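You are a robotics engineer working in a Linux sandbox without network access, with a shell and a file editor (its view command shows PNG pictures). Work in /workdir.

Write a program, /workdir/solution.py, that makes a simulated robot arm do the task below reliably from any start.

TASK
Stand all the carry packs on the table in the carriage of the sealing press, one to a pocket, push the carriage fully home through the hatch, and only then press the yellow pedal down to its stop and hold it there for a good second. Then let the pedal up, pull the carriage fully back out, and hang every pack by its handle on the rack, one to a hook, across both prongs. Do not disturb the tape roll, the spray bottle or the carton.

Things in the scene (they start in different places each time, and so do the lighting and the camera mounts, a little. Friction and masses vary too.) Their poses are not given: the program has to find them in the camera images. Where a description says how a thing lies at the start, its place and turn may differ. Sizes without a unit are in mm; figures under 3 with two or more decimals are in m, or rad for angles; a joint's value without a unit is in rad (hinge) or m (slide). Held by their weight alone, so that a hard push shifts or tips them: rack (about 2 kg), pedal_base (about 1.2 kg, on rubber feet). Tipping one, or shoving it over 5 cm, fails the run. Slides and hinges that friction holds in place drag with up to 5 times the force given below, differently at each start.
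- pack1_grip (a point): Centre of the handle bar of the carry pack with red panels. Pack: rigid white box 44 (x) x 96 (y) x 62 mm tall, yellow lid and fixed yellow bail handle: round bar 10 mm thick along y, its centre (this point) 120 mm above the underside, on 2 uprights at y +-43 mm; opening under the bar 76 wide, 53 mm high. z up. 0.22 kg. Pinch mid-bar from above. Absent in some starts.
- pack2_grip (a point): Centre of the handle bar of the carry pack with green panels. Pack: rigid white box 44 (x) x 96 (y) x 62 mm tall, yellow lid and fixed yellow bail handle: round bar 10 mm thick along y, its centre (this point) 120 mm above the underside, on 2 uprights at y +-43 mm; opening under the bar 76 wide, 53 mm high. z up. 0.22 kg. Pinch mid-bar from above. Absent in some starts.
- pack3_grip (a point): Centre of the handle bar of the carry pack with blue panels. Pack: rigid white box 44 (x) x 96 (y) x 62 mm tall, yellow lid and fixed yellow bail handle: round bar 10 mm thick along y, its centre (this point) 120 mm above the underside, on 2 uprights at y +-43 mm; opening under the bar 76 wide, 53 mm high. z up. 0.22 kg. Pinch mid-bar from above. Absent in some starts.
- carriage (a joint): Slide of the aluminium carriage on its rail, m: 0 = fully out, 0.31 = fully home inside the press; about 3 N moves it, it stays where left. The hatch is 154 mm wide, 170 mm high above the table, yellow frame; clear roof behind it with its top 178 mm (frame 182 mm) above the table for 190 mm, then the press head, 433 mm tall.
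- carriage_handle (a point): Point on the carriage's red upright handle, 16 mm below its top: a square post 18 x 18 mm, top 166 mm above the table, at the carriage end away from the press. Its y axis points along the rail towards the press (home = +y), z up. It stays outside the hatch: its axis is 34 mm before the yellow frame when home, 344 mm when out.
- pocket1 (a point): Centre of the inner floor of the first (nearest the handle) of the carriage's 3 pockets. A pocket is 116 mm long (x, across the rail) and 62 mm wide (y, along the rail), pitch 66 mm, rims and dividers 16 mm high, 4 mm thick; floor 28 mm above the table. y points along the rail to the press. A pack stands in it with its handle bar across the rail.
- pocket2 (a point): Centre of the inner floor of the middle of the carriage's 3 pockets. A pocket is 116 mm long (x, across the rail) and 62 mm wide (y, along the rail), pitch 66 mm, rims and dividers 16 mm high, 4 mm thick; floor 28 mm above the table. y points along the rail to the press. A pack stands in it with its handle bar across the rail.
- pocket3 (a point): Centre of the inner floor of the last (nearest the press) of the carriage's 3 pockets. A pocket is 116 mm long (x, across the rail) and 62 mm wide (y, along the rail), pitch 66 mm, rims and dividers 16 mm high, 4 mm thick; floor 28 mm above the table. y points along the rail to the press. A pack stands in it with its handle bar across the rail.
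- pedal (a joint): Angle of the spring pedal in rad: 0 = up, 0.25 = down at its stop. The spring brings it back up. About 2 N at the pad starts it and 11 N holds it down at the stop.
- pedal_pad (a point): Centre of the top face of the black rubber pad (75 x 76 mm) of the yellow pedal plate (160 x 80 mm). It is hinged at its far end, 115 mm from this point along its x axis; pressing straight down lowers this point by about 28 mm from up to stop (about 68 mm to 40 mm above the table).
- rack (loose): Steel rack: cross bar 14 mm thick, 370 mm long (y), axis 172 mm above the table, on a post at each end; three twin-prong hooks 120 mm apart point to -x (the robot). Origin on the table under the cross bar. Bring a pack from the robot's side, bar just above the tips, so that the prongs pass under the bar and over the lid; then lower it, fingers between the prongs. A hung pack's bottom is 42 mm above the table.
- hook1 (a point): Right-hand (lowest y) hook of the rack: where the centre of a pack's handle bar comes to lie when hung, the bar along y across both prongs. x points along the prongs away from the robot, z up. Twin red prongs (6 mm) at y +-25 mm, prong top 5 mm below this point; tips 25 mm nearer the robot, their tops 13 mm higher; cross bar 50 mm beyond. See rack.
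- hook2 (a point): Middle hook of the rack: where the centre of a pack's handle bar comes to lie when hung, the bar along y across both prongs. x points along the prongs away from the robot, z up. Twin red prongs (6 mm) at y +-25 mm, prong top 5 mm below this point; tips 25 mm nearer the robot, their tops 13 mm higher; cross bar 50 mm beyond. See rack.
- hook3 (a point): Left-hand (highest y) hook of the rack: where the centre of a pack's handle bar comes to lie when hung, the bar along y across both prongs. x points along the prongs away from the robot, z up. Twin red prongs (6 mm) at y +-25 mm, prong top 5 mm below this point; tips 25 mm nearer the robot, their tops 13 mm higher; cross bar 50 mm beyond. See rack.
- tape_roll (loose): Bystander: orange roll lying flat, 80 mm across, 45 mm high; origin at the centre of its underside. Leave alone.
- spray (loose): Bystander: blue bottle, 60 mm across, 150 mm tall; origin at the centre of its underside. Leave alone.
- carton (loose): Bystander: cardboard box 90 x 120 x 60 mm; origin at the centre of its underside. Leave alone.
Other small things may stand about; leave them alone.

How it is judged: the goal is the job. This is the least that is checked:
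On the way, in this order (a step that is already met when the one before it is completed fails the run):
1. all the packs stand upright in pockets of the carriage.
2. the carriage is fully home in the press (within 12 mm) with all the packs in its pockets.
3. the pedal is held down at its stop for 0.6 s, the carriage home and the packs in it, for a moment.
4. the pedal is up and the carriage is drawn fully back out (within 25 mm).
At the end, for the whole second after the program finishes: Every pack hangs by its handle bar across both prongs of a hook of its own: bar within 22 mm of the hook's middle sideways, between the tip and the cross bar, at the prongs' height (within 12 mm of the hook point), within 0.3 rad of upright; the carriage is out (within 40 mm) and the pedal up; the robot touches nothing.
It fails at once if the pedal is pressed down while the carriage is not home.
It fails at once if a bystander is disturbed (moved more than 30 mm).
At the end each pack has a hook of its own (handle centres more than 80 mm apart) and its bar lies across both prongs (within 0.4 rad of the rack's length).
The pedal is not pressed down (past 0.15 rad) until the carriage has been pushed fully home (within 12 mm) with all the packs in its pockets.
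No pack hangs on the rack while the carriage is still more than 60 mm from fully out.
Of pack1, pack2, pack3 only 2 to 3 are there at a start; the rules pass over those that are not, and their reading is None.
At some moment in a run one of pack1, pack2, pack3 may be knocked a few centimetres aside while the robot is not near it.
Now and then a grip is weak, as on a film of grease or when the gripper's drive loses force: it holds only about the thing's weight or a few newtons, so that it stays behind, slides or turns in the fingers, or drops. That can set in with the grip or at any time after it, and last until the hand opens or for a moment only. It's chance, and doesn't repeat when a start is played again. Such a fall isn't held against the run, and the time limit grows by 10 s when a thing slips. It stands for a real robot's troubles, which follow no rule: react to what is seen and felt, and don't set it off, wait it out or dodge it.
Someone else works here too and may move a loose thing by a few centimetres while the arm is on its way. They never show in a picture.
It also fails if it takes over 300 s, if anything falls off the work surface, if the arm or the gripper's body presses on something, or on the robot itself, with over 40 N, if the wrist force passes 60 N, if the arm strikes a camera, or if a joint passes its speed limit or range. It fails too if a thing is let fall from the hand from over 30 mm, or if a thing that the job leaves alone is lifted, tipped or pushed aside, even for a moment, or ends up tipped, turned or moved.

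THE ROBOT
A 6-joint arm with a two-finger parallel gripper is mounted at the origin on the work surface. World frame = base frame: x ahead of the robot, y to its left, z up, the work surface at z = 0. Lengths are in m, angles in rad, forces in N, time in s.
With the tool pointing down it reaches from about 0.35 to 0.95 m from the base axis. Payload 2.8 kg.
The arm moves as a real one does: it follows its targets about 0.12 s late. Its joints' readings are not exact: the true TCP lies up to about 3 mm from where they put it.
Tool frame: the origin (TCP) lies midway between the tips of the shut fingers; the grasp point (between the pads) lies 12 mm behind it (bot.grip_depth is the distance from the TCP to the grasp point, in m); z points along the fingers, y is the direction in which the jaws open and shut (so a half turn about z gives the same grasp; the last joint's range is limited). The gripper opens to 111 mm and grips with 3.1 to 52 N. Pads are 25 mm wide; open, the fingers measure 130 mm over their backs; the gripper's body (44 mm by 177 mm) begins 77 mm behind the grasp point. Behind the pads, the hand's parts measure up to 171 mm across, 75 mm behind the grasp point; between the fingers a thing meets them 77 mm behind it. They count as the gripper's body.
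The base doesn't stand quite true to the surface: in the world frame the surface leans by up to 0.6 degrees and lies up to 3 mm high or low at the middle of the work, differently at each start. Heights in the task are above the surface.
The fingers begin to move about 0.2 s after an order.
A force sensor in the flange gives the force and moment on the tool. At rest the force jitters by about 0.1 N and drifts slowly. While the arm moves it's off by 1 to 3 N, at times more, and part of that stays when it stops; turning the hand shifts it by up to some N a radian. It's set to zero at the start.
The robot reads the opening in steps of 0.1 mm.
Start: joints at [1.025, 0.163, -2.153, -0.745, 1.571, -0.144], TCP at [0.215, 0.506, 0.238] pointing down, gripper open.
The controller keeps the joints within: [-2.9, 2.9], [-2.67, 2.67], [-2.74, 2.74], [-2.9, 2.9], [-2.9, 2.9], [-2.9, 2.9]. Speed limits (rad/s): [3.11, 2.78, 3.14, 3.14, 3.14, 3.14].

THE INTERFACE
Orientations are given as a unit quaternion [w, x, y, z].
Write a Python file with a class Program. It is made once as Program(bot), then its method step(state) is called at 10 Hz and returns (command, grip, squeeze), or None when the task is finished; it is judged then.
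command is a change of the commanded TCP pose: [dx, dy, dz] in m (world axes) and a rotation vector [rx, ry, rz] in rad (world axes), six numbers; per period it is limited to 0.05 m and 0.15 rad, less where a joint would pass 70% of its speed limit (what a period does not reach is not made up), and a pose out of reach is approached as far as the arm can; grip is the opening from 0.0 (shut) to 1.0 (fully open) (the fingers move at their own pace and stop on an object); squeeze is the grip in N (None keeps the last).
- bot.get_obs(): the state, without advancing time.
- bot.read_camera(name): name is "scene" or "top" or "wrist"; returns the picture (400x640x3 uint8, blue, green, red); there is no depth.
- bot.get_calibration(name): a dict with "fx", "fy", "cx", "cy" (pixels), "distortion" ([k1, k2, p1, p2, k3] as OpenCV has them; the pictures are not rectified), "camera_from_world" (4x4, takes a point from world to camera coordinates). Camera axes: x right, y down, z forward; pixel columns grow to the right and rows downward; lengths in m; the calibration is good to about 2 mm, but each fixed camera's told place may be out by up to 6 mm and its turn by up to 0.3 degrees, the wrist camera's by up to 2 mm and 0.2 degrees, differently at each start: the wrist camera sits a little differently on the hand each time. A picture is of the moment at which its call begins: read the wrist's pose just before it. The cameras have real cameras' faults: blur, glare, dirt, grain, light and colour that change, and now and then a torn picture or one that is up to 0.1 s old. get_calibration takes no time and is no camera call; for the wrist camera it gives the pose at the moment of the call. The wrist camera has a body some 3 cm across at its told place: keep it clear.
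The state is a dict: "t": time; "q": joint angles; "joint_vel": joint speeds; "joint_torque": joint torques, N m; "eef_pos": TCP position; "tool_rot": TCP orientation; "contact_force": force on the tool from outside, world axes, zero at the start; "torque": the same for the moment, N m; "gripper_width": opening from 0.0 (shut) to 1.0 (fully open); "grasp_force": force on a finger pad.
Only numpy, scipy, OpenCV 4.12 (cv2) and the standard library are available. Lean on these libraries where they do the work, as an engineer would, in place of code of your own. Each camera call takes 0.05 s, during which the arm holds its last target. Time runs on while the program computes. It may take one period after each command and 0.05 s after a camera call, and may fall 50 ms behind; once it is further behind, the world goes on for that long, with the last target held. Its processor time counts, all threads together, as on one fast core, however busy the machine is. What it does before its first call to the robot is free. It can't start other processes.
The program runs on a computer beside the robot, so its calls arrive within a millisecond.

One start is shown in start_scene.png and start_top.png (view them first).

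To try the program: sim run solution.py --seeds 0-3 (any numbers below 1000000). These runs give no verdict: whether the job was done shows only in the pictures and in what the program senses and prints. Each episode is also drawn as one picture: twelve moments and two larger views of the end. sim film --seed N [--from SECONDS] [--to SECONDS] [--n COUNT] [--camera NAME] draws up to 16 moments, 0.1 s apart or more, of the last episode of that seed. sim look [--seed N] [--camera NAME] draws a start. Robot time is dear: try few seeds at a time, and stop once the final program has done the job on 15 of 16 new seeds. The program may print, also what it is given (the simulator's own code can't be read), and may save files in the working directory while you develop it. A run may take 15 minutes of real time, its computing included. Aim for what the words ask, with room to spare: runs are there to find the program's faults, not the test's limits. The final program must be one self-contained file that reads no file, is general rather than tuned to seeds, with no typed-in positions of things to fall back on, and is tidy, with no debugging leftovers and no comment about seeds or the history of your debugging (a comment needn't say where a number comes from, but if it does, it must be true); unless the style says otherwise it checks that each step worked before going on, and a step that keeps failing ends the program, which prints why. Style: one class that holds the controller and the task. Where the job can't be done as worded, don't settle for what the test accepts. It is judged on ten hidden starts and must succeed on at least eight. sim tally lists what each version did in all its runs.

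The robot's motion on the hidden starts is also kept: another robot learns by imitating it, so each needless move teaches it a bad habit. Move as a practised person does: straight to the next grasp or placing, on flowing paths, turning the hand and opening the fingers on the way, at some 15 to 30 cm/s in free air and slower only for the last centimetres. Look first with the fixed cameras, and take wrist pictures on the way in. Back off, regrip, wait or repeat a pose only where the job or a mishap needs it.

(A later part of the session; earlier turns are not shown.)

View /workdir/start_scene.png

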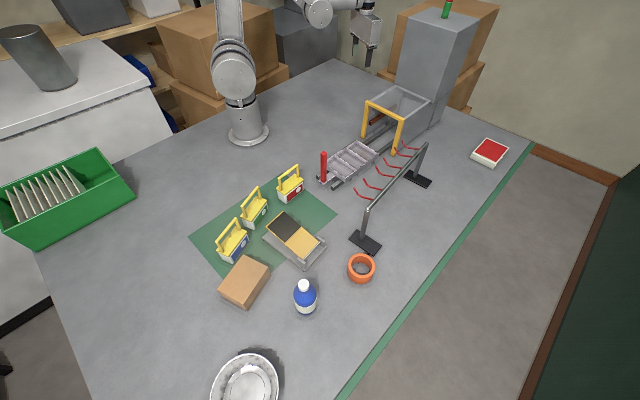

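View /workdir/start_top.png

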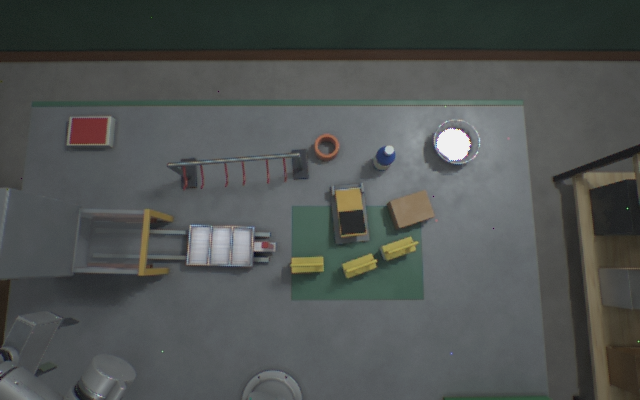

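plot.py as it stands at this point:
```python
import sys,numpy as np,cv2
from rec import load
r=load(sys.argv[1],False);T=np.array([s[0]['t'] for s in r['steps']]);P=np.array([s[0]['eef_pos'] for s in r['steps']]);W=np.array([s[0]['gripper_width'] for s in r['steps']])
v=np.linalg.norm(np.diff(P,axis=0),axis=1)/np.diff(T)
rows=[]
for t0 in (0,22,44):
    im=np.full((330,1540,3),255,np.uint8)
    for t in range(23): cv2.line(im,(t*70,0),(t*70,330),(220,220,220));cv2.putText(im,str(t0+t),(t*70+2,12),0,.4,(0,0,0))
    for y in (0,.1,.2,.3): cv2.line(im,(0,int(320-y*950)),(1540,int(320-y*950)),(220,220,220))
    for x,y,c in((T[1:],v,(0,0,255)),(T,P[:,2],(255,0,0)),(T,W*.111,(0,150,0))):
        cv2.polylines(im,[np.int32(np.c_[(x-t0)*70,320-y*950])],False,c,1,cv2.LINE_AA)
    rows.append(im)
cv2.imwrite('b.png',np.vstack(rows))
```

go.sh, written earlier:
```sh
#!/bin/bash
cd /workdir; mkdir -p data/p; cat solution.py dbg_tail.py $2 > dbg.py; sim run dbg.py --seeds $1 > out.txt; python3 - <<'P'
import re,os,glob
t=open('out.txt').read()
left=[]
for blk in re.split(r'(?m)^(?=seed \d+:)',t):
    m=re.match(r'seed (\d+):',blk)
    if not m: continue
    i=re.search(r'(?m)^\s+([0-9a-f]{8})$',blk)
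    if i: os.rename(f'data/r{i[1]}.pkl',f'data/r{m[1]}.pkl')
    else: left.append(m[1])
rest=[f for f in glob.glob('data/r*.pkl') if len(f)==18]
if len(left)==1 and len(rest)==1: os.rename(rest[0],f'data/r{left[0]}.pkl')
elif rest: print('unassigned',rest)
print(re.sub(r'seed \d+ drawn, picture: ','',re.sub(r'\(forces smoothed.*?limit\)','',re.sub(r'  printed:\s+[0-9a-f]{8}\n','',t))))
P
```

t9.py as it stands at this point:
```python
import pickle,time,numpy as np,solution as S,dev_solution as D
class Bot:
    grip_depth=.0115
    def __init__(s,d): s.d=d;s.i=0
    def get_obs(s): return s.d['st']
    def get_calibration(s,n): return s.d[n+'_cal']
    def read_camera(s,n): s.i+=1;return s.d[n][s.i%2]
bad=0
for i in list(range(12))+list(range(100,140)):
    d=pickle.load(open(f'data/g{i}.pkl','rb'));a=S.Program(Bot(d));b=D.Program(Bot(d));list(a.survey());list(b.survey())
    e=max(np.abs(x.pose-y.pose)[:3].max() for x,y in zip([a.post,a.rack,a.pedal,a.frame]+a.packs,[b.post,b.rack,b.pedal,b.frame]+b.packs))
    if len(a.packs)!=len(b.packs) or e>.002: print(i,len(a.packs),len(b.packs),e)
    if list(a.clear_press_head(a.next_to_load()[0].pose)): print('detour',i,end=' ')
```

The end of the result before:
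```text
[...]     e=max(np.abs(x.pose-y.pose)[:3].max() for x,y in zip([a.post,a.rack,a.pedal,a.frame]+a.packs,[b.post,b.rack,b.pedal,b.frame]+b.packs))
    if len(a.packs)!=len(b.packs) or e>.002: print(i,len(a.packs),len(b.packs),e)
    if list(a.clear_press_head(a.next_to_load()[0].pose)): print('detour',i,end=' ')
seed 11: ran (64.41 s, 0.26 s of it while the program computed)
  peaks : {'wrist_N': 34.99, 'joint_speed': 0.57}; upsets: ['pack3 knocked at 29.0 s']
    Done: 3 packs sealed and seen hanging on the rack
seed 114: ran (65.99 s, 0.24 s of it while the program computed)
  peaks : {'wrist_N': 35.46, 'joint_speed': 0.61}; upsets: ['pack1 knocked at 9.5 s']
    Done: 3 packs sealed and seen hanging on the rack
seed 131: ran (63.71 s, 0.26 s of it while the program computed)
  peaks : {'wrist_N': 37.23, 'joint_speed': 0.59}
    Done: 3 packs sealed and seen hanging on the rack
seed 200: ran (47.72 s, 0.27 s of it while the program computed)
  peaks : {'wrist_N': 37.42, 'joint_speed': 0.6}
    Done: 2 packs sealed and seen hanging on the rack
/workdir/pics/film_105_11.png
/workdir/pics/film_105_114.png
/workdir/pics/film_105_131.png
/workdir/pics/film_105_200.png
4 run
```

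```bash
cd /workdir && python3 plot.py 11 && cp b.png b11.png && python3 plot.py 114; cat inject.py; cat > t10.py <<'P'
import pickle,numpy as np,solution as S
from t9b import Bot
for i in list(range(12))+list(range(100,140)):
    d=pickle.load(open(f'data/g{i}.pkl','rb'));a=S.Program(Bot(d));list(a.survey())
    g=a.next_to_load()[0].pose; s=a.lead.copy()
    head=S.shifted(a.frame.pose,y=.34)
    m=min(S.gap(np.r_[p,head[3:]],(.1,.1),head,(.1,.15)) for p in np.linspace(s[:3],g[:3],30))
    if list(a.clear_press_head(g)):
        print(i,f'gap {m:.3f} extra {S.apart(s,a.lead)+S.apart(a.lead,g)-S.apart(s,g):.3f} of {S.apart(s,g):.2f}', np.round(S.local(s[:3],a.frame.pose),3),np.round(S.local(g[:3],a.frame.pose),3), np.round(s[3],2))
P
sed -n 1,7p t9.py > t9b.py; OMP_NUM_THREADS=1 python3 t10.py
```

View /workdir/pics/film_105_11.png

View /workdir/b11.png

```text

_Dbg = Program
class Program(_Dbg):
    def __init__(self, bot):
        super().__init__(bot); self.rng = np.random.default_rng(int(self.id, 16)); self.was = None; self.due = None; self.open_until = -1; self.seen = set()
    def step(self, state):
        r = super().step(state)
        if r is None: return r
        t = state['t']
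        if self.held is not None and self.was is None:
            key = (id(self.held), self.rack.sure or len(self.pedal.sightings) > 0)
            if key not in self.seen and self.rng.random() < 0.6: self.due = t + self.rng.uniform(0.3, 3.0)
            self.seen.add(key)
        if self.held is None: self.due = None
        self.was = self.held
        if self.due and t >= self.due:
            self.due = None; self.open_until = t + 0.05; print('inject', round(t, 1), self.hand().round(3))
        if t < self.open_until: r = (r[0], 0.0115 / FULL_WIDTH, r[2])
        return r
0 gap -0.003 extra 0.015 of 0.73 [-0.249  0.218  0.067] [ 0.051 -0.443 -0.062] 1.17
1 gap -0.025 extra 0.001 of 0.64 [-0.175  0.125  0.067] [-0.019 -0.494 -0.062] 1.17
8 gap -0.019 extra 0.004 of 0.72 [-0.199  0.189  0.067] [-0.022 -0.508 -0.062] 1.17
9 gap -0.002 extra 0.006 of 0.72 [-0.229  0.235  0.067] [-0.046 -0.463 -0.062] 1.17
101 gap 0.002 extra 0.005 of 0.68 [-0.224  0.177  0.067] [-0.023 -0.469 -0.062] 1.17
103 gap -0.009 extra 0.008 of 0.71 [-0.226  0.236  0.067] [-0.026 -0.443 -0.062] 1.17
110 gap -0.014 extra 0.006 of 0.72 [-0.214  0.203  0.067] [-0.01  -0.486 -0.062] 1.17
113 gap -0.000 extra 0.007 of 0.68 [-0.234  0.226  0.067] [-0.055 -0.429 -0.062] 1.17
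116 gap -0.023 extra 0.005 of 0.67 [-0.199  0.219  0.067] [-0.036 -0.431 -0.062] 1.17
119 gap 0.004 extra 0.005 of 0.69 [-0.229  0.157  0.067] [ 0.007 -0.492 -0.062] 1.17
120 gap 0.004 extra 0.007 of 0.65 [-0.235  0.192  0.067] [-0.021 -0.425 -0.062] 1.17
121 gap -0.012 extra 0.004 of 0.70 [-0.201  0.172  0.067] [-0.016 -0.505 -0.062] 1.17
123 gap 0.003 extra 0.010 of 0.73 [-0.25   0.237  0.067] [-0.022 -0.458 -0.062] 1.17
124 gap 0.001 extra 0.004 of 0.64 [-0.215  0.14   0.067] [-0.007 -0.467 -0.062] 1.17
126 gap -0.039 extra 0.006 of 0.72 [-0.175  0.199  0.067] [ 0.024 -0.493 -0.062] 1.17
129 gap -0.008 extra 0.005 of 0.68 [-0.225  0.263  0.067] [-0.087 -0.4   -0.062] 1.17
130 gap 0.000 extra 0.004 of 0.66 [-0.221  0.162  0.067] [-0.024 -0.466 -0.062] 1.17
132 gap -0.018 extra 0.008 of 0.74 [-0.217  0.248  0.067] [-0.016 -0.468 -0.062] 1.17
135 gap -0.012 extra 0.005 of 0.67 [-0.216  0.257  0.067] [-0.083 -0.398 -0.062] 1.17
136 gap 0.004 extra 0.009 of 0.72 [-0.251  0.253  0.067] [-0.056 -0.436 -0.062] 1.17
137 gap -0.023 extra 0.006 of 0.76 [-0.199  0.196  0.067] [ 0.019 -0.533 -0.062] 1.17
138 gap 0.003 extra 0.004 of 0.69 [-0.227  0.203  0.067] [-0.067 -0.471 -0.062] 1.17
```

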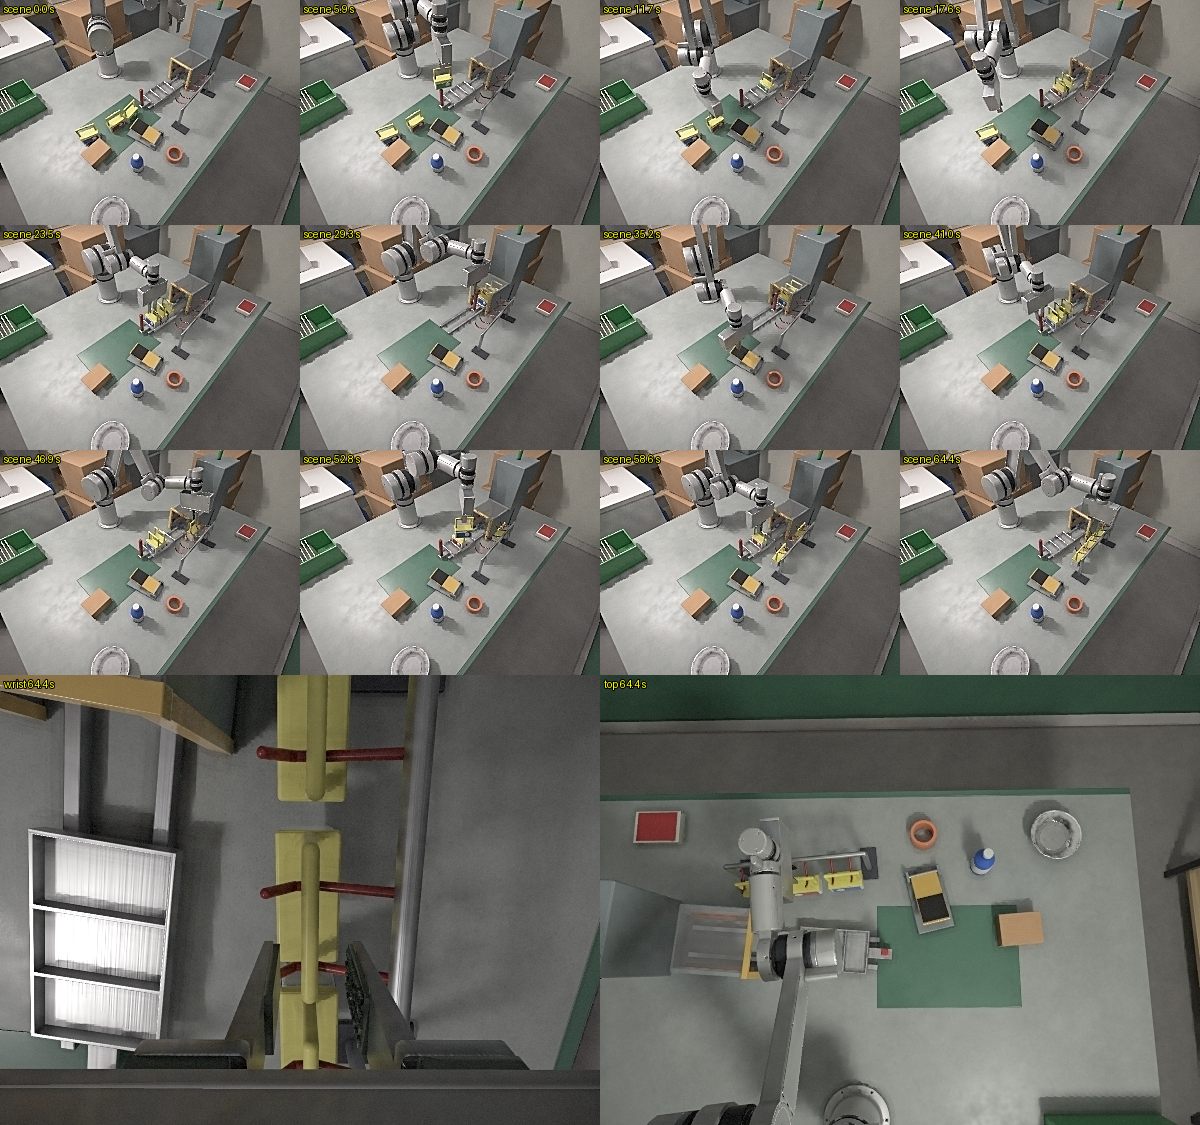

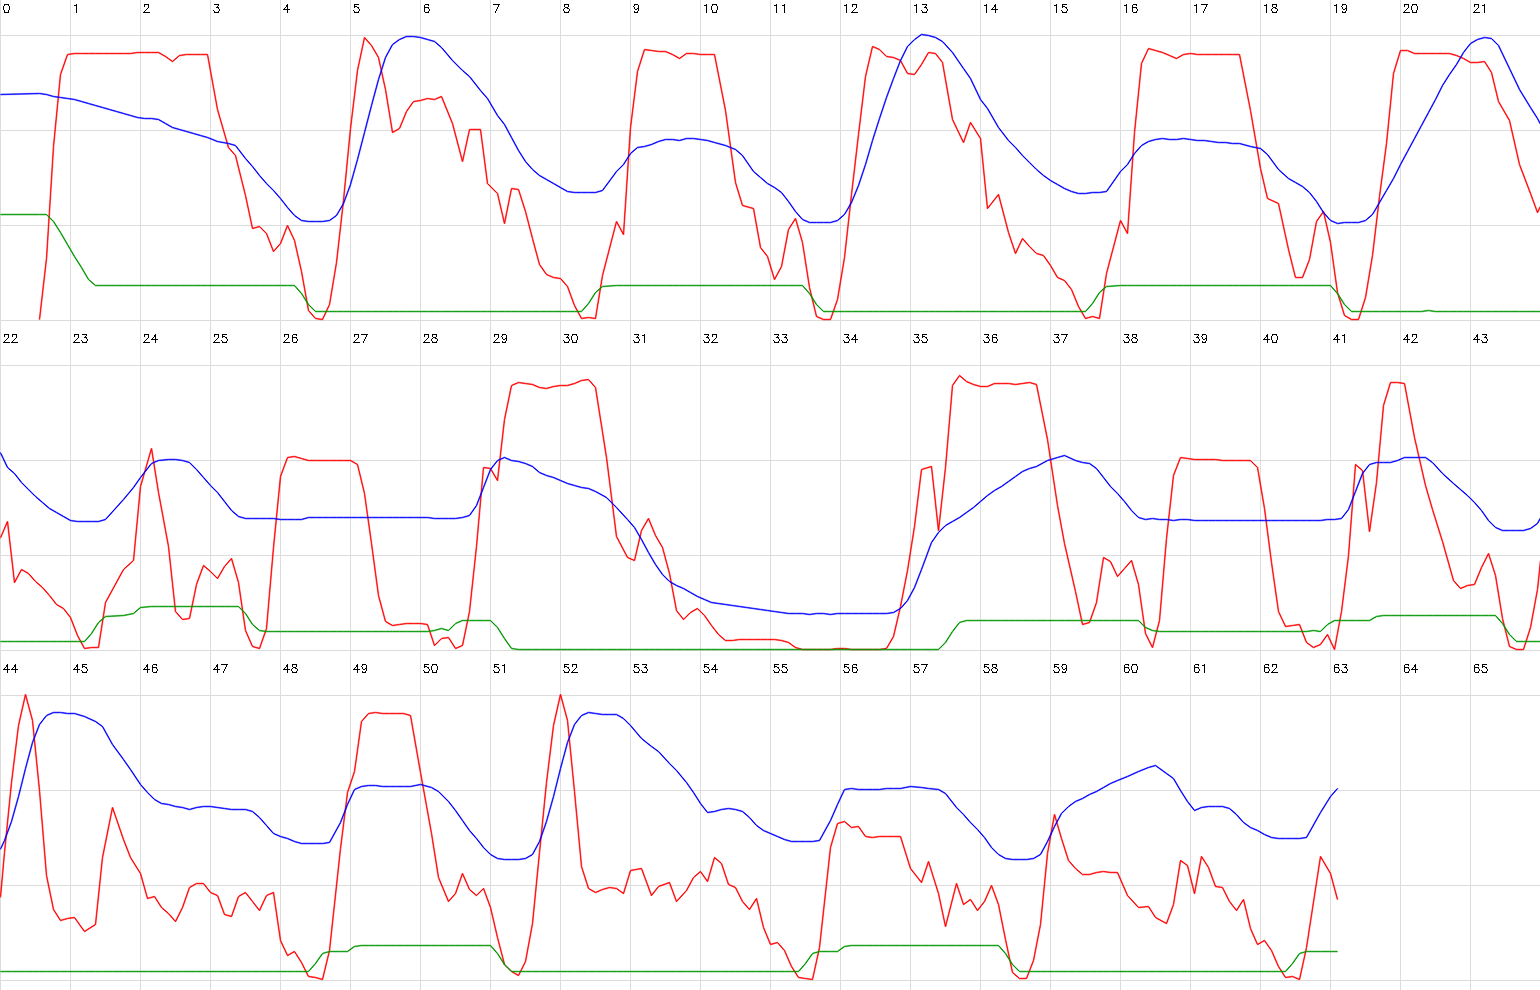

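```bash
cd /workdir && cat > inject2.py <<'P'

_Dbg = Program
class Program(_Dbg):
    weak = False; done = ()
    def drag(self, way, distance):
        if way not in self.done: self.weak = True; self.done += (way,)
        r = yield from super().drag(way, distance)
        print('drag', round(self.state['t'],1), way, round(distance,3), r, round(self.width(),4))
        self.weak = False
        return r
    def step(self, state):
        r = super().step(state)
        if r is not None and self.weak: r = (r[0], r[1], 3.1)
        return r
P
./go.sh 201,202 inject2.py
```

```text
seed 201: ran (55.48 s, 0.28 s of it while the program computed)
  peaks : {'wrist_N': 38.36, 'joint_speed': 0.48}; upsets: ['pack3 knocked at 11.5 s']
    drag 19.2 1 0.28 False 0.0265
    drag 24.0 1 0.272 True 0.0196
    drag 34.6 -1 -0.31 False 0.0455
    drag 39.4 -1 -0.29 True 0.0197
    Done: 2 packs sealed and seen hanging on the rack
seed 202: ran (54.02 s, 0.27 s of it while the program computed)
  peaks : {'wrist_N': 29.76, 'joint_speed': 0.58}; upsets: ['pack1 knocked at 46.5 s']
    drag 18.4 1 0.294 False 0.0275
    drag 23.1 1 0.286 True 0.0196
    drag 34.1 -1 -0.311 False 0.0458
    drag 38.9 -1 -0.29 True 0.0197
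    Done: 2 packs sealed and seen hanging on the rack
/workdir/pics/film_107_201.png
/workdir/pics/film_107_202.png
2 run
```

```bash
cd /workdir && md5sum solution.py && sim run solution.py --seeds 300-307
```

```text
d56928dbbbb0e1f901e48c3a4510d11f  solution.py
seed 300: ran (64.35 s, 0.2 s of it while the program computed)
  peaks (forces smoothed over 0.04 s; joint_speed as a share of its limit): {'wrist_N': 34.55, 'joint_speed': 0.58}; upsets: ['pack1 was moved 15 mm at 4.1 s']
  printed:
    Done: 3 packs sealed and seen hanging on the rack
seed 301: ran (49.43 s, 0.33 s of it while the program computed)
  peaks (forces smoothed over 0.04 s; joint_speed as a share of its limit): {'wrist_N': 34.49, 'joint_speed': 0.54}; upsets: ['pack2 was moved 23 mm at 3.3 s']
  printed:
    Done: 2 packs sealed and seen hanging on the rack
seed 302: ran (62.88 s, 0.38 s of it while the program computed)
  peaks (forces smoothed over 0.04 s; joint_speed as a share of its limit): {'wrist_N': 36.61, 'joint_speed': 0.56}; upsets: ['pack1 was moved 35 mm at 10.0 s']
  printed:
    Done: 3 packs sealed and seen hanging on the rack
seed 303: ran (48.43 s, 0.33 s of it while the program computed)
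  peaks (forces smoothed over 0.04 s; joint_speed as a share of its limit): {'wrist_N': 37.32, 'joint_speed': 0.5}
  printed:
    Done: 2 packs sealed and seen hanging on the rack
seed 304: ran (49.39 s, 0.34 s of it while the program computed)
  peaks (forces smoothed over 0.04 s; joint_speed as a share of its limit): {'wrist_N': 37.35, 'joint_speed': 0.52}
  printed:
    Done: 2 packs sealed and seen hanging on the rack
seed 305: ran (47.72 s, 0.22 s of it while the program computed)
  peaks (forces smoothed over 0.04 s; joint_speed as a share of its limit): {'wrist_N': 37.08, 'joint_speed': 0.57}; upsets: ['pack1 was moved 32 mm at 2.7 s', 'pack1 knocked at 19.8 s']
  printed:
    Done: 2 packs sealed and seen hanging on the rack
seed 306: ran (64.38 s, 0.23 s of it while the program computed)
  peaks (forces smoothed over 0.04 s; joint_speed as a share of its limit): {'wrist_N': 34.74, 'joint_speed': 0.54}; upsets: ['pack1 was moved 31 mm at 2.9 s']
  printed:
    Done: 3 packs sealed and seen hanging on the rack
seed 307: ran (48.93 s, 0.28 s of it while the program computed)
  peaks (forces smoothed over 0.04 s; joint_speed as a share of its limit): {'wrist_N': 31.55, 'joint_speed': 0.53}
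  printed:
    Done: 2 packs sealed and seen hanging on the rack
seed 300 drawn, picture: /workdir/pics/film_115_300.png
seed 301 drawn, picture: /workdir/pics/film_115_301.png
seed 302 drawn, picture: /workdir/pics/film_115_302.png
seed 303 drawn, picture: /workdir/pics/film_115_303.png
seed 304 drawn, picture: /workdir/pics/film_115_304.png
seed 305 drawn, picture: /workdir/pics/film_115_305.png
seed 306 drawn, picture: /workdir/pics/film_115_306.png
seed 307 drawn, picture: /workdir/pics/film_115_307.png
8 run
```

```bash
cd /workdir && cat > ends.py <<'P'
import sys,cv2,numpy as np,glob
ims=[]
for s in sys.argv[1:]:
    f=max(glob.glob(f'pics/film_*_{s}.png'),key=lambda f:int(f.split('_')[1]))
    im=cv2.imread(f)[675:]; im=cv2.resize(im,None,fx=.75,fy=.75,interpolation=cv2.INTER_AREA); cv2.putText(im,s,(10,50),0,1,(0,0,255),2); ims.append(im)
cv2.imwrite('a.png',np.vstack([np.hstack(ims[i:i+2]) for i in range(0,len(ims),2)]))
P
python3 ends.py 300 301 302 303 304 305 306 307
```

View /workdir/a.png

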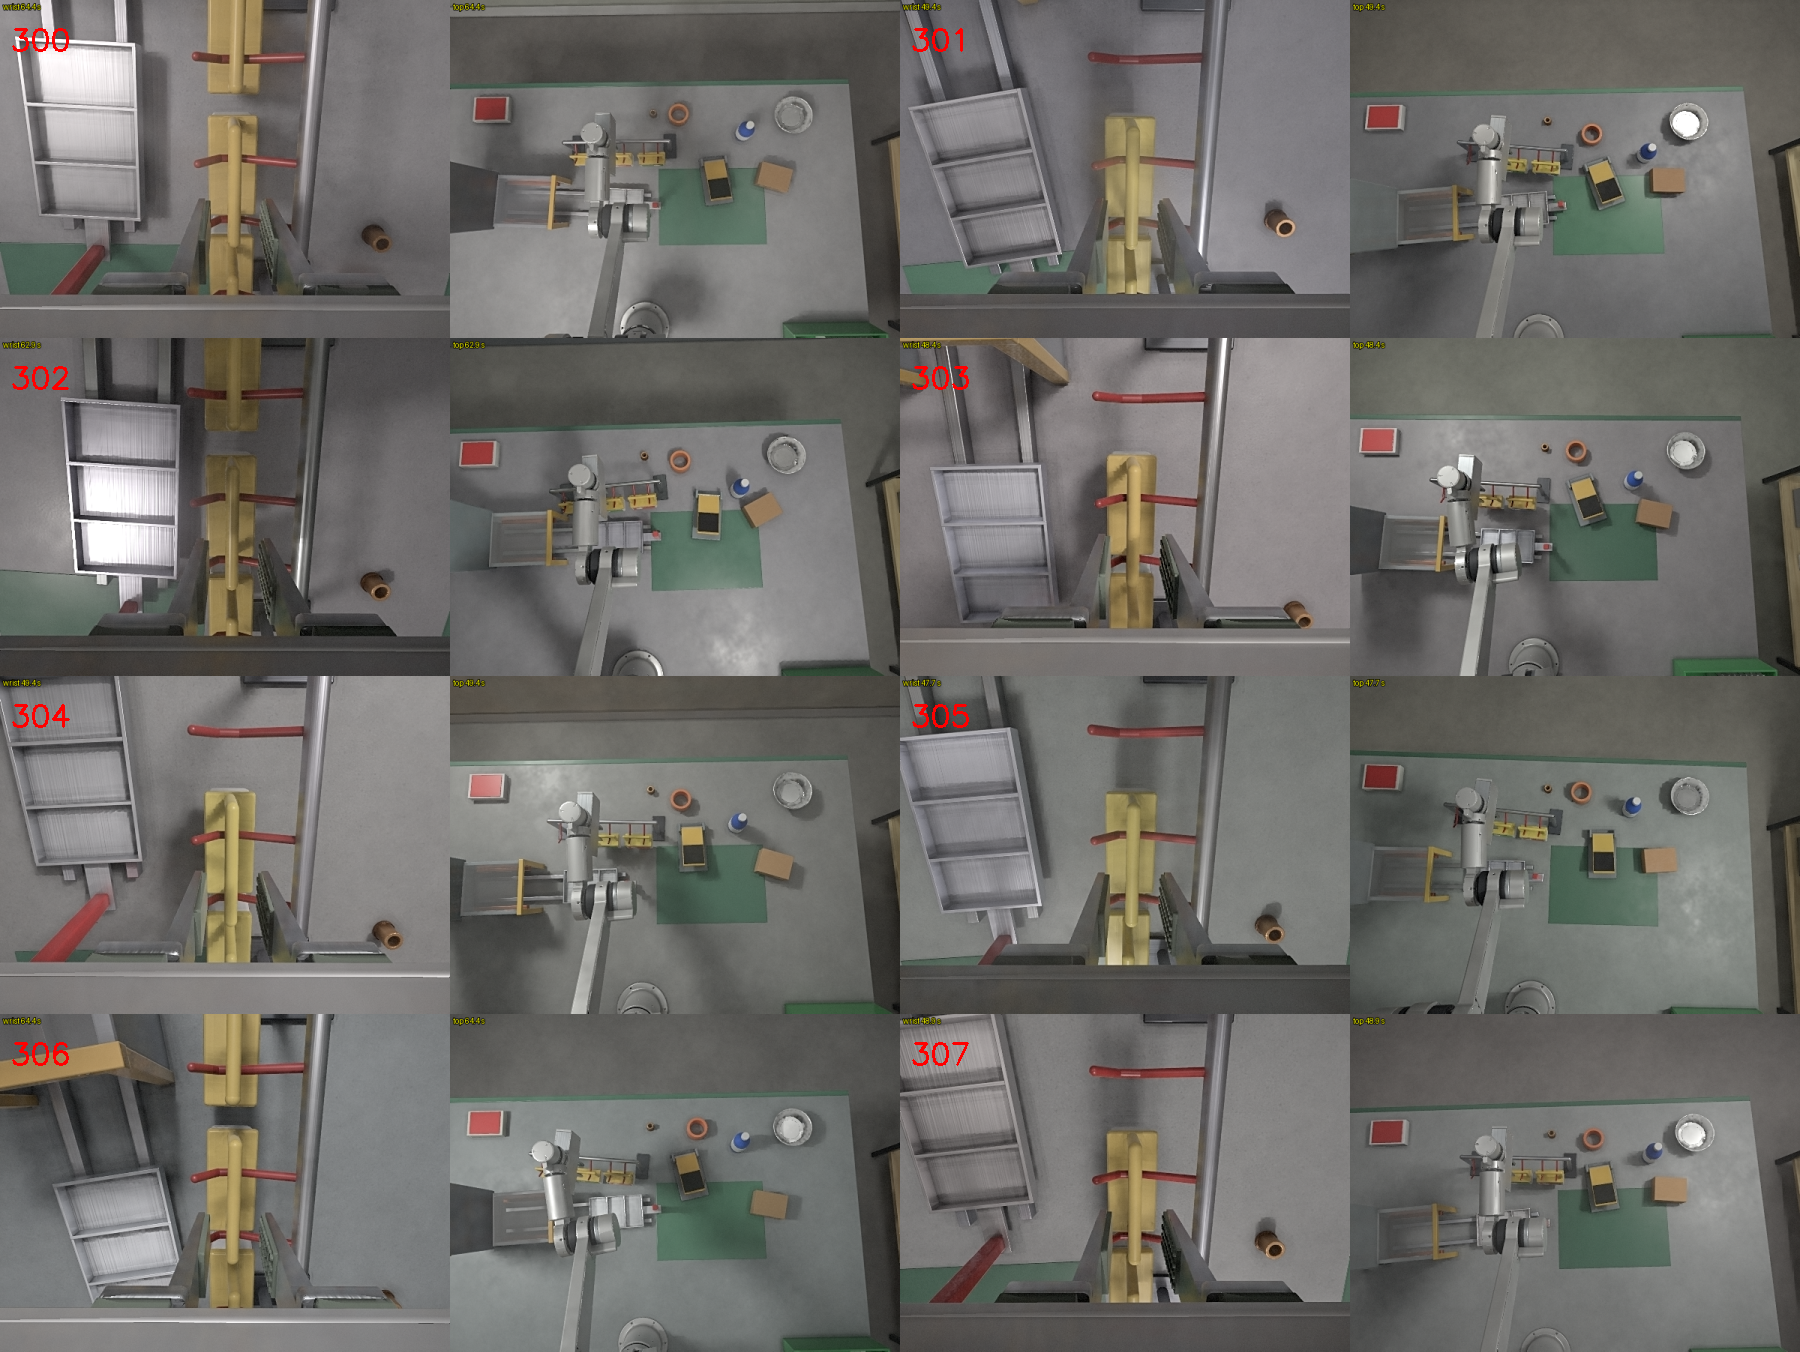

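```bash
cd /workdir && sim run solution.py --seeds 308-315 | sed 's/(forces smoothed.*limit)//' && python3 ends.py 308 309 310 311 312 313 314 315
```

View /workdir/a.png

```text
seed 308: ran (63.58 s, 0.28 s of it while the program computed)
  peaks : {'wrist_N': 35.61, 'joint_speed': 0.6}; upsets: ['pack1 was moved 21 mm at 10.2 s', 'pack2 knocked at 52.3 s']
  printed:
    Done: 3 packs sealed and seen hanging on the rack
seed 309: ran (13.38 s, 0.43 s of it while the program computed)
  peaks : {'wrist_N': 39.06, 'joint_speed': 0.59}
  printed:
    Stopped at 11.7 s: a pack has fallen where the hand cannot get at its bar
seed 310: ran (49.94 s, 0.34 s of it while the program computed)
  peaks : {'wrist_N': 37.05, 'joint_speed': 0.49}
  printed:
    Done: 2 packs sealed and seen hanging on the rack
seed 311: ran (66.69 s, 0.44 s of it while the program computed)
  peaks : {'wrist_N': 36.56, 'joint_speed': 0.51}; upsets: ['pack2 knocked at 37.4 s']
  printed:
    Done: 3 packs sealed and seen hanging on the rack
seed 312: ran (48.24 s, 0.44 s of it while the program computed)
  peaks : {'wrist_N': 37.15, 'joint_speed': 0.57}; upsets: ['pack1 was moved 31 mm at 3.8 s', 'pack1 knocked at 22.1 s']
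  printed:
    Done: 2 packs sealed and seen hanging on the rack
seed 313: ran (47.78 s, 0.28 s of it while the program computed)
  peaks : {'wrist_N': 35.52, 'joint_speed': 0.54}; upsets: ['pack1 was moved 16 mm at 3.1 s']
  printed:
    Done: 2 packs sealed and seen hanging on the rack
seed 314: ran (50.23 s, 0.23 s of it while the program computed)
  peaks : {'wrist_N': 38.12, 'joint_speed': 0.49}; upsets: ['pack1 was moved 18 mm at 10.6 s', 'pack2 knocked at 38.8 s']
  printed:
    Done: 2 packs sealed and seen hanging on the rack
seed 315: ran (66.46 s, 0.31 s of it while the program computed)
  peaks : {'wrist_N': 38.09, 'joint_speed': 0.56}; upsets: ['pack2 knocked at 62.0 s']
  printed:
    Done: 3 packs sealed and seen hanging on the rack
seed 308 drawn, picture: /workdir/pics/film_123_308.png
seed 309 drawn, picture: /workdir/pics/film_123_309.png
seed 310 drawn, picture: /workdir/pics/film_123_310.png
seed 311 drawn, picture: /workdir/pics/film_123_311.png
seed 312 drawn, picture: /workdir/pics/film_123_312.png
seed 313 drawn, picture: /workdir/pics/film_123_313.png
seed 314 drawn, picture: /workdir/pics/film_123_314.png
seed 315 drawn, picture: /workdir/pics/film_123_315.png
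8 run
```

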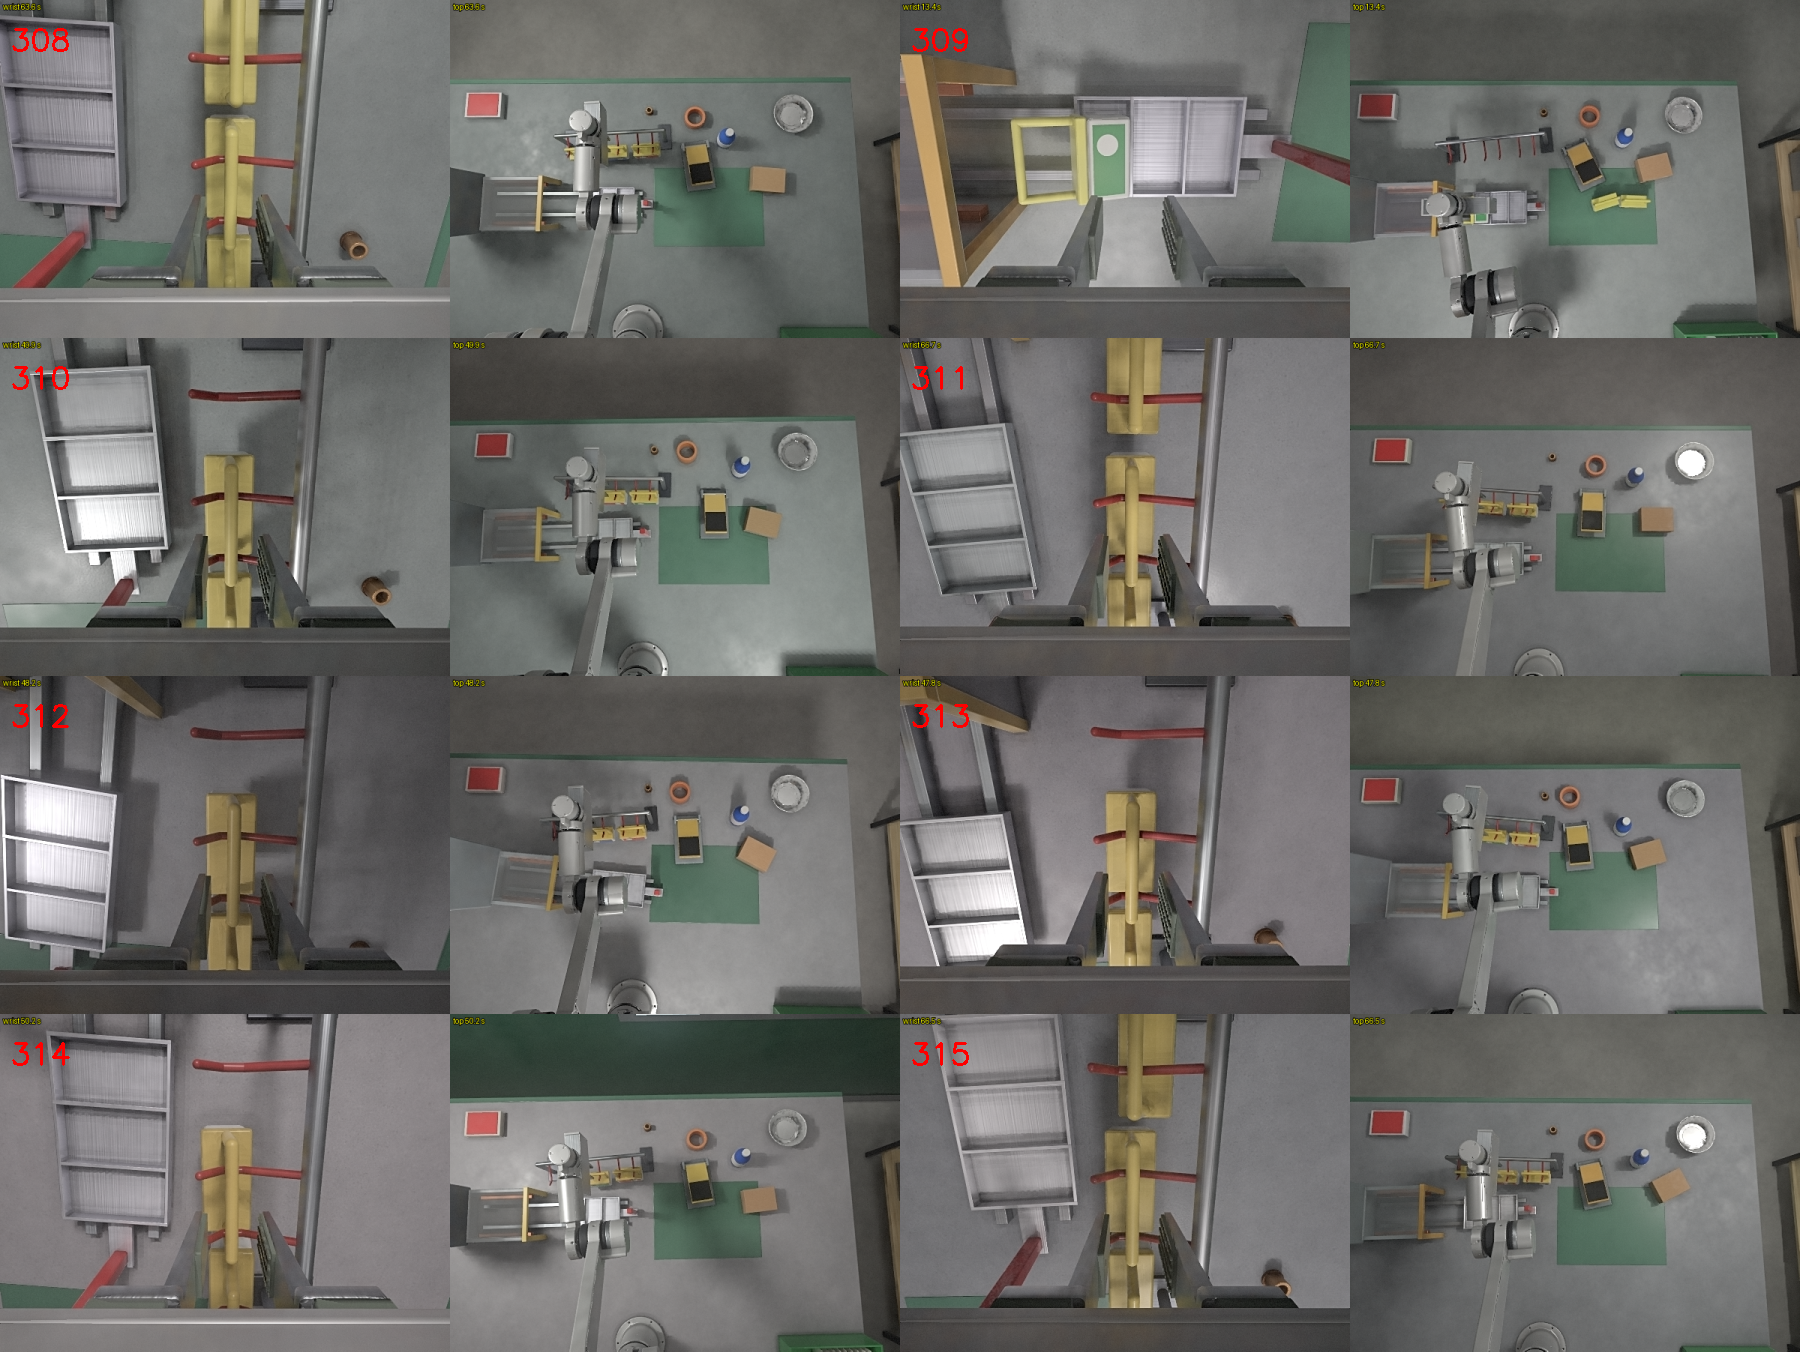

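```bash
cd /workdir && sim film --seed 309 --from 4 --to 11.5 --n 16 --camera wrist; sim film --seed 309 --from 4 --to 11.5 --n 16 --camera scene
```

```text
picture: /workdir/pics/part_1_309.png
picture: /workdir/pics/part_2_309.png
```

View /workdir/pics/part_1_309.png

View /workdir/pics/part_2_309.png

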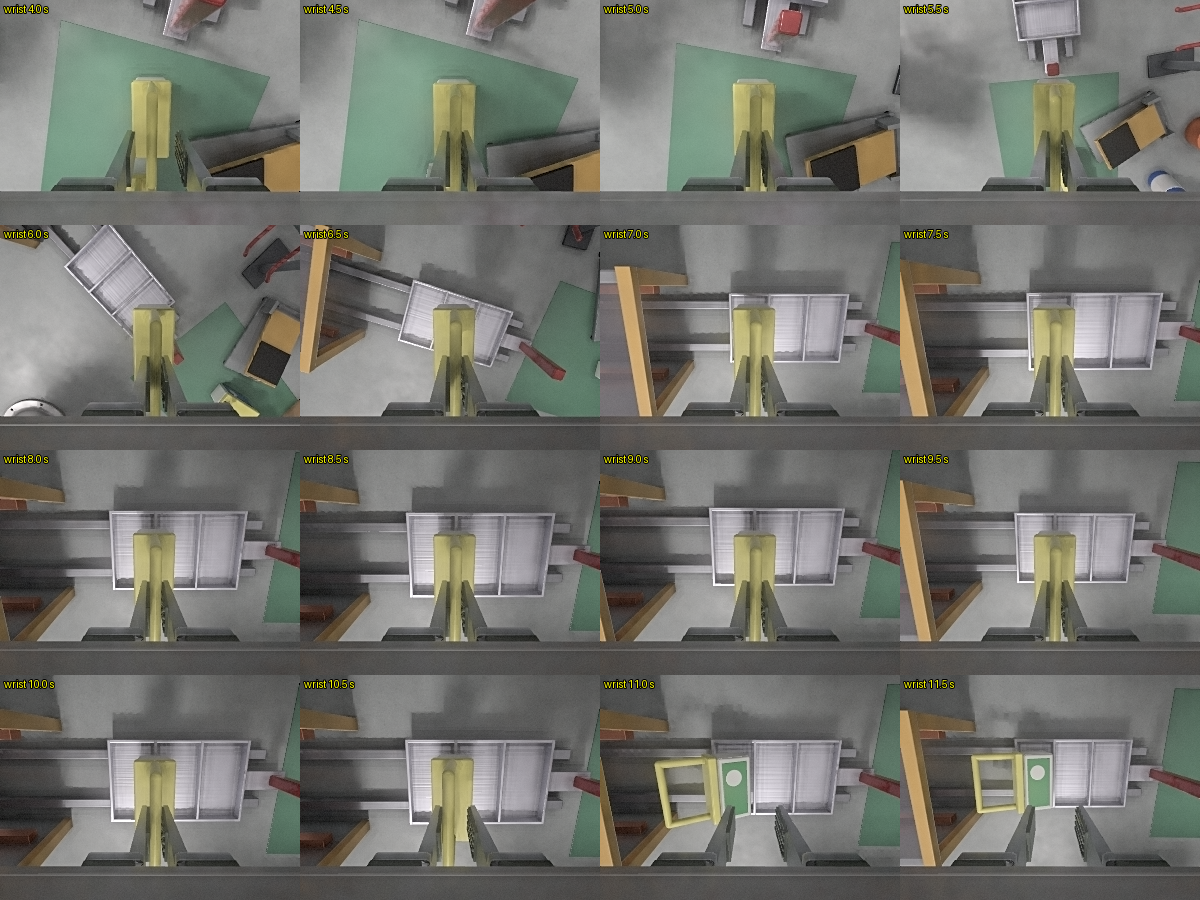

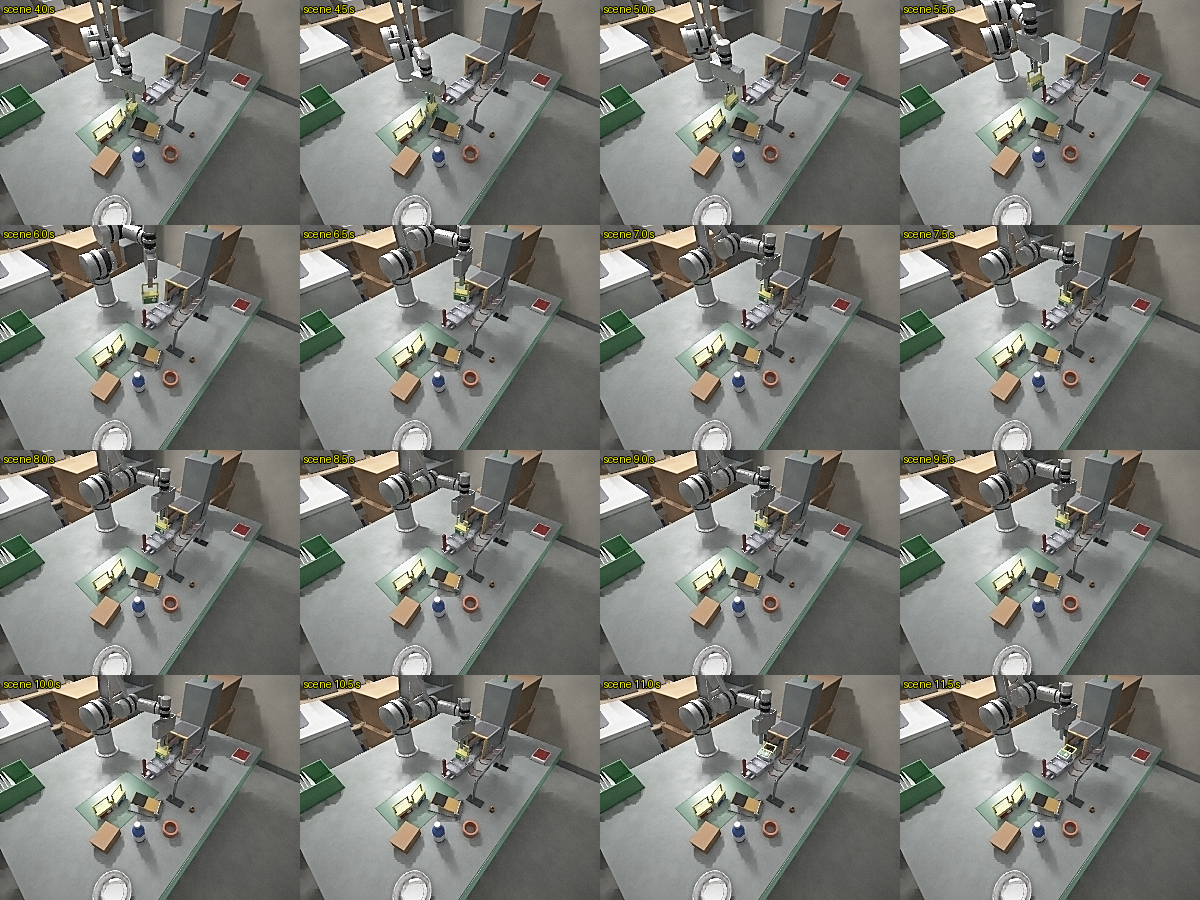

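```bash
cd /workdir && sim film --seed 309 --from 6.8 --to 7.9 --n 12 --camera wrist; sim tally | tail -40; md5sum solution.py; python3 -m pyflakes solution.py 2>&1 | head; grep -n -i "seed\|debug\|open(" solution.py
```

View /workdir/pics/part_3_309.png

```text
picture: /workdir/pics/part_3_309.png
versions 1-6: 29 runs
version 7, dbg.py: 2 runs, on seeds 3,11; peak wrist force 64 N, highest fall 2 mm, largest shift of a thing to be left alone 0 mm
version 8, dbg.py: 2 runs, on seeds 3,11; peak wrist force 35 N, highest fall 5 mm, largest shift of a thing to be left alone 0 mm
version 9, dbg.py: 4 runs, on seeds 0-1,3,11; peak wrist force 64 N, highest fall 2 mm, largest shift of a thing to be left alone 0 mm
version 10, dbg.py: 4 runs, on seeds 0,2,4,11; peak wrist force 40 N, highest fall 3 mm, largest shift of a thing to be left alone 0 mm
version 11, grab.py: 40 runs, on seeds 100-139; peak wrist force 0 N, highest fall 0 mm, largest shift of a thing to be left alone 0 mm
version 12, dbg.py: 4 runs, on seeds 103,114,125,131; peak wrist force 41 N, highest fall 4 mm, largest shift of a thing to be left alone 0 mm
version 13, dbg.py: 4 runs, on seeds 5,7-9; peak wrist force 63 N, highest fall 119 mm, largest shift of a thing to be left alone 0 mm
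version 14, dbg.py: 4 runs, on seeds 5,7,9-10; peak wrist force 59 N, highest fall 150 mm, largest shift of a thing to be left alone 0 mm
version 15, dbg.py: 8 runs, on seeds 200-207; peak wrist force 37 N, highest fall 2 mm, largest shift of a thing to be left alone 0 mm
version 16, dbg.py: 4 runs, on seeds 11,114,131,200; peak wrist force 37 N, highest fall 2 mm, largest shift of a thing to be left alone 0 mm
version 17, dbg.py: 2 runs, on seeds 201-202; peak wrist force 38 N, highest fall 1 mm, largest shift of a thing to be left alone 0 mm
version 18, solution.py as it stands: 16 runs, on seeds 300-315; peak wrist force 39 N, highest fall 3 mm, largest shift of a thing to be left alone 0 mm
d56928dbbbb0e1f901e48c3a4510d11f  solution.py
```

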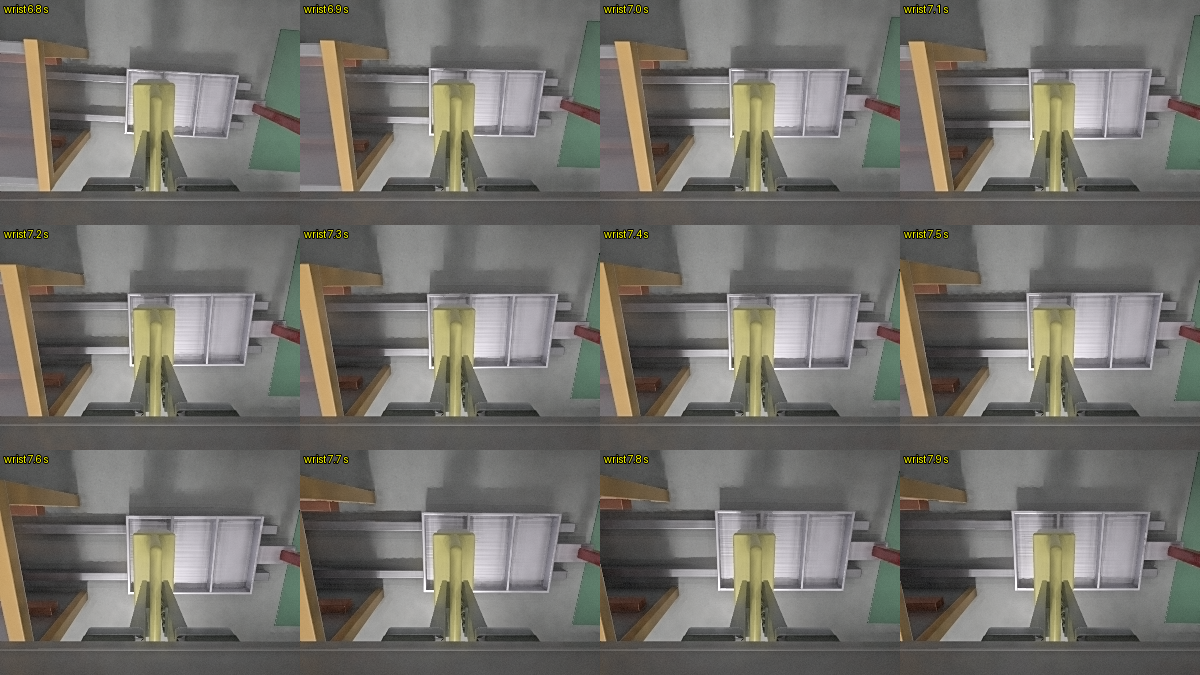

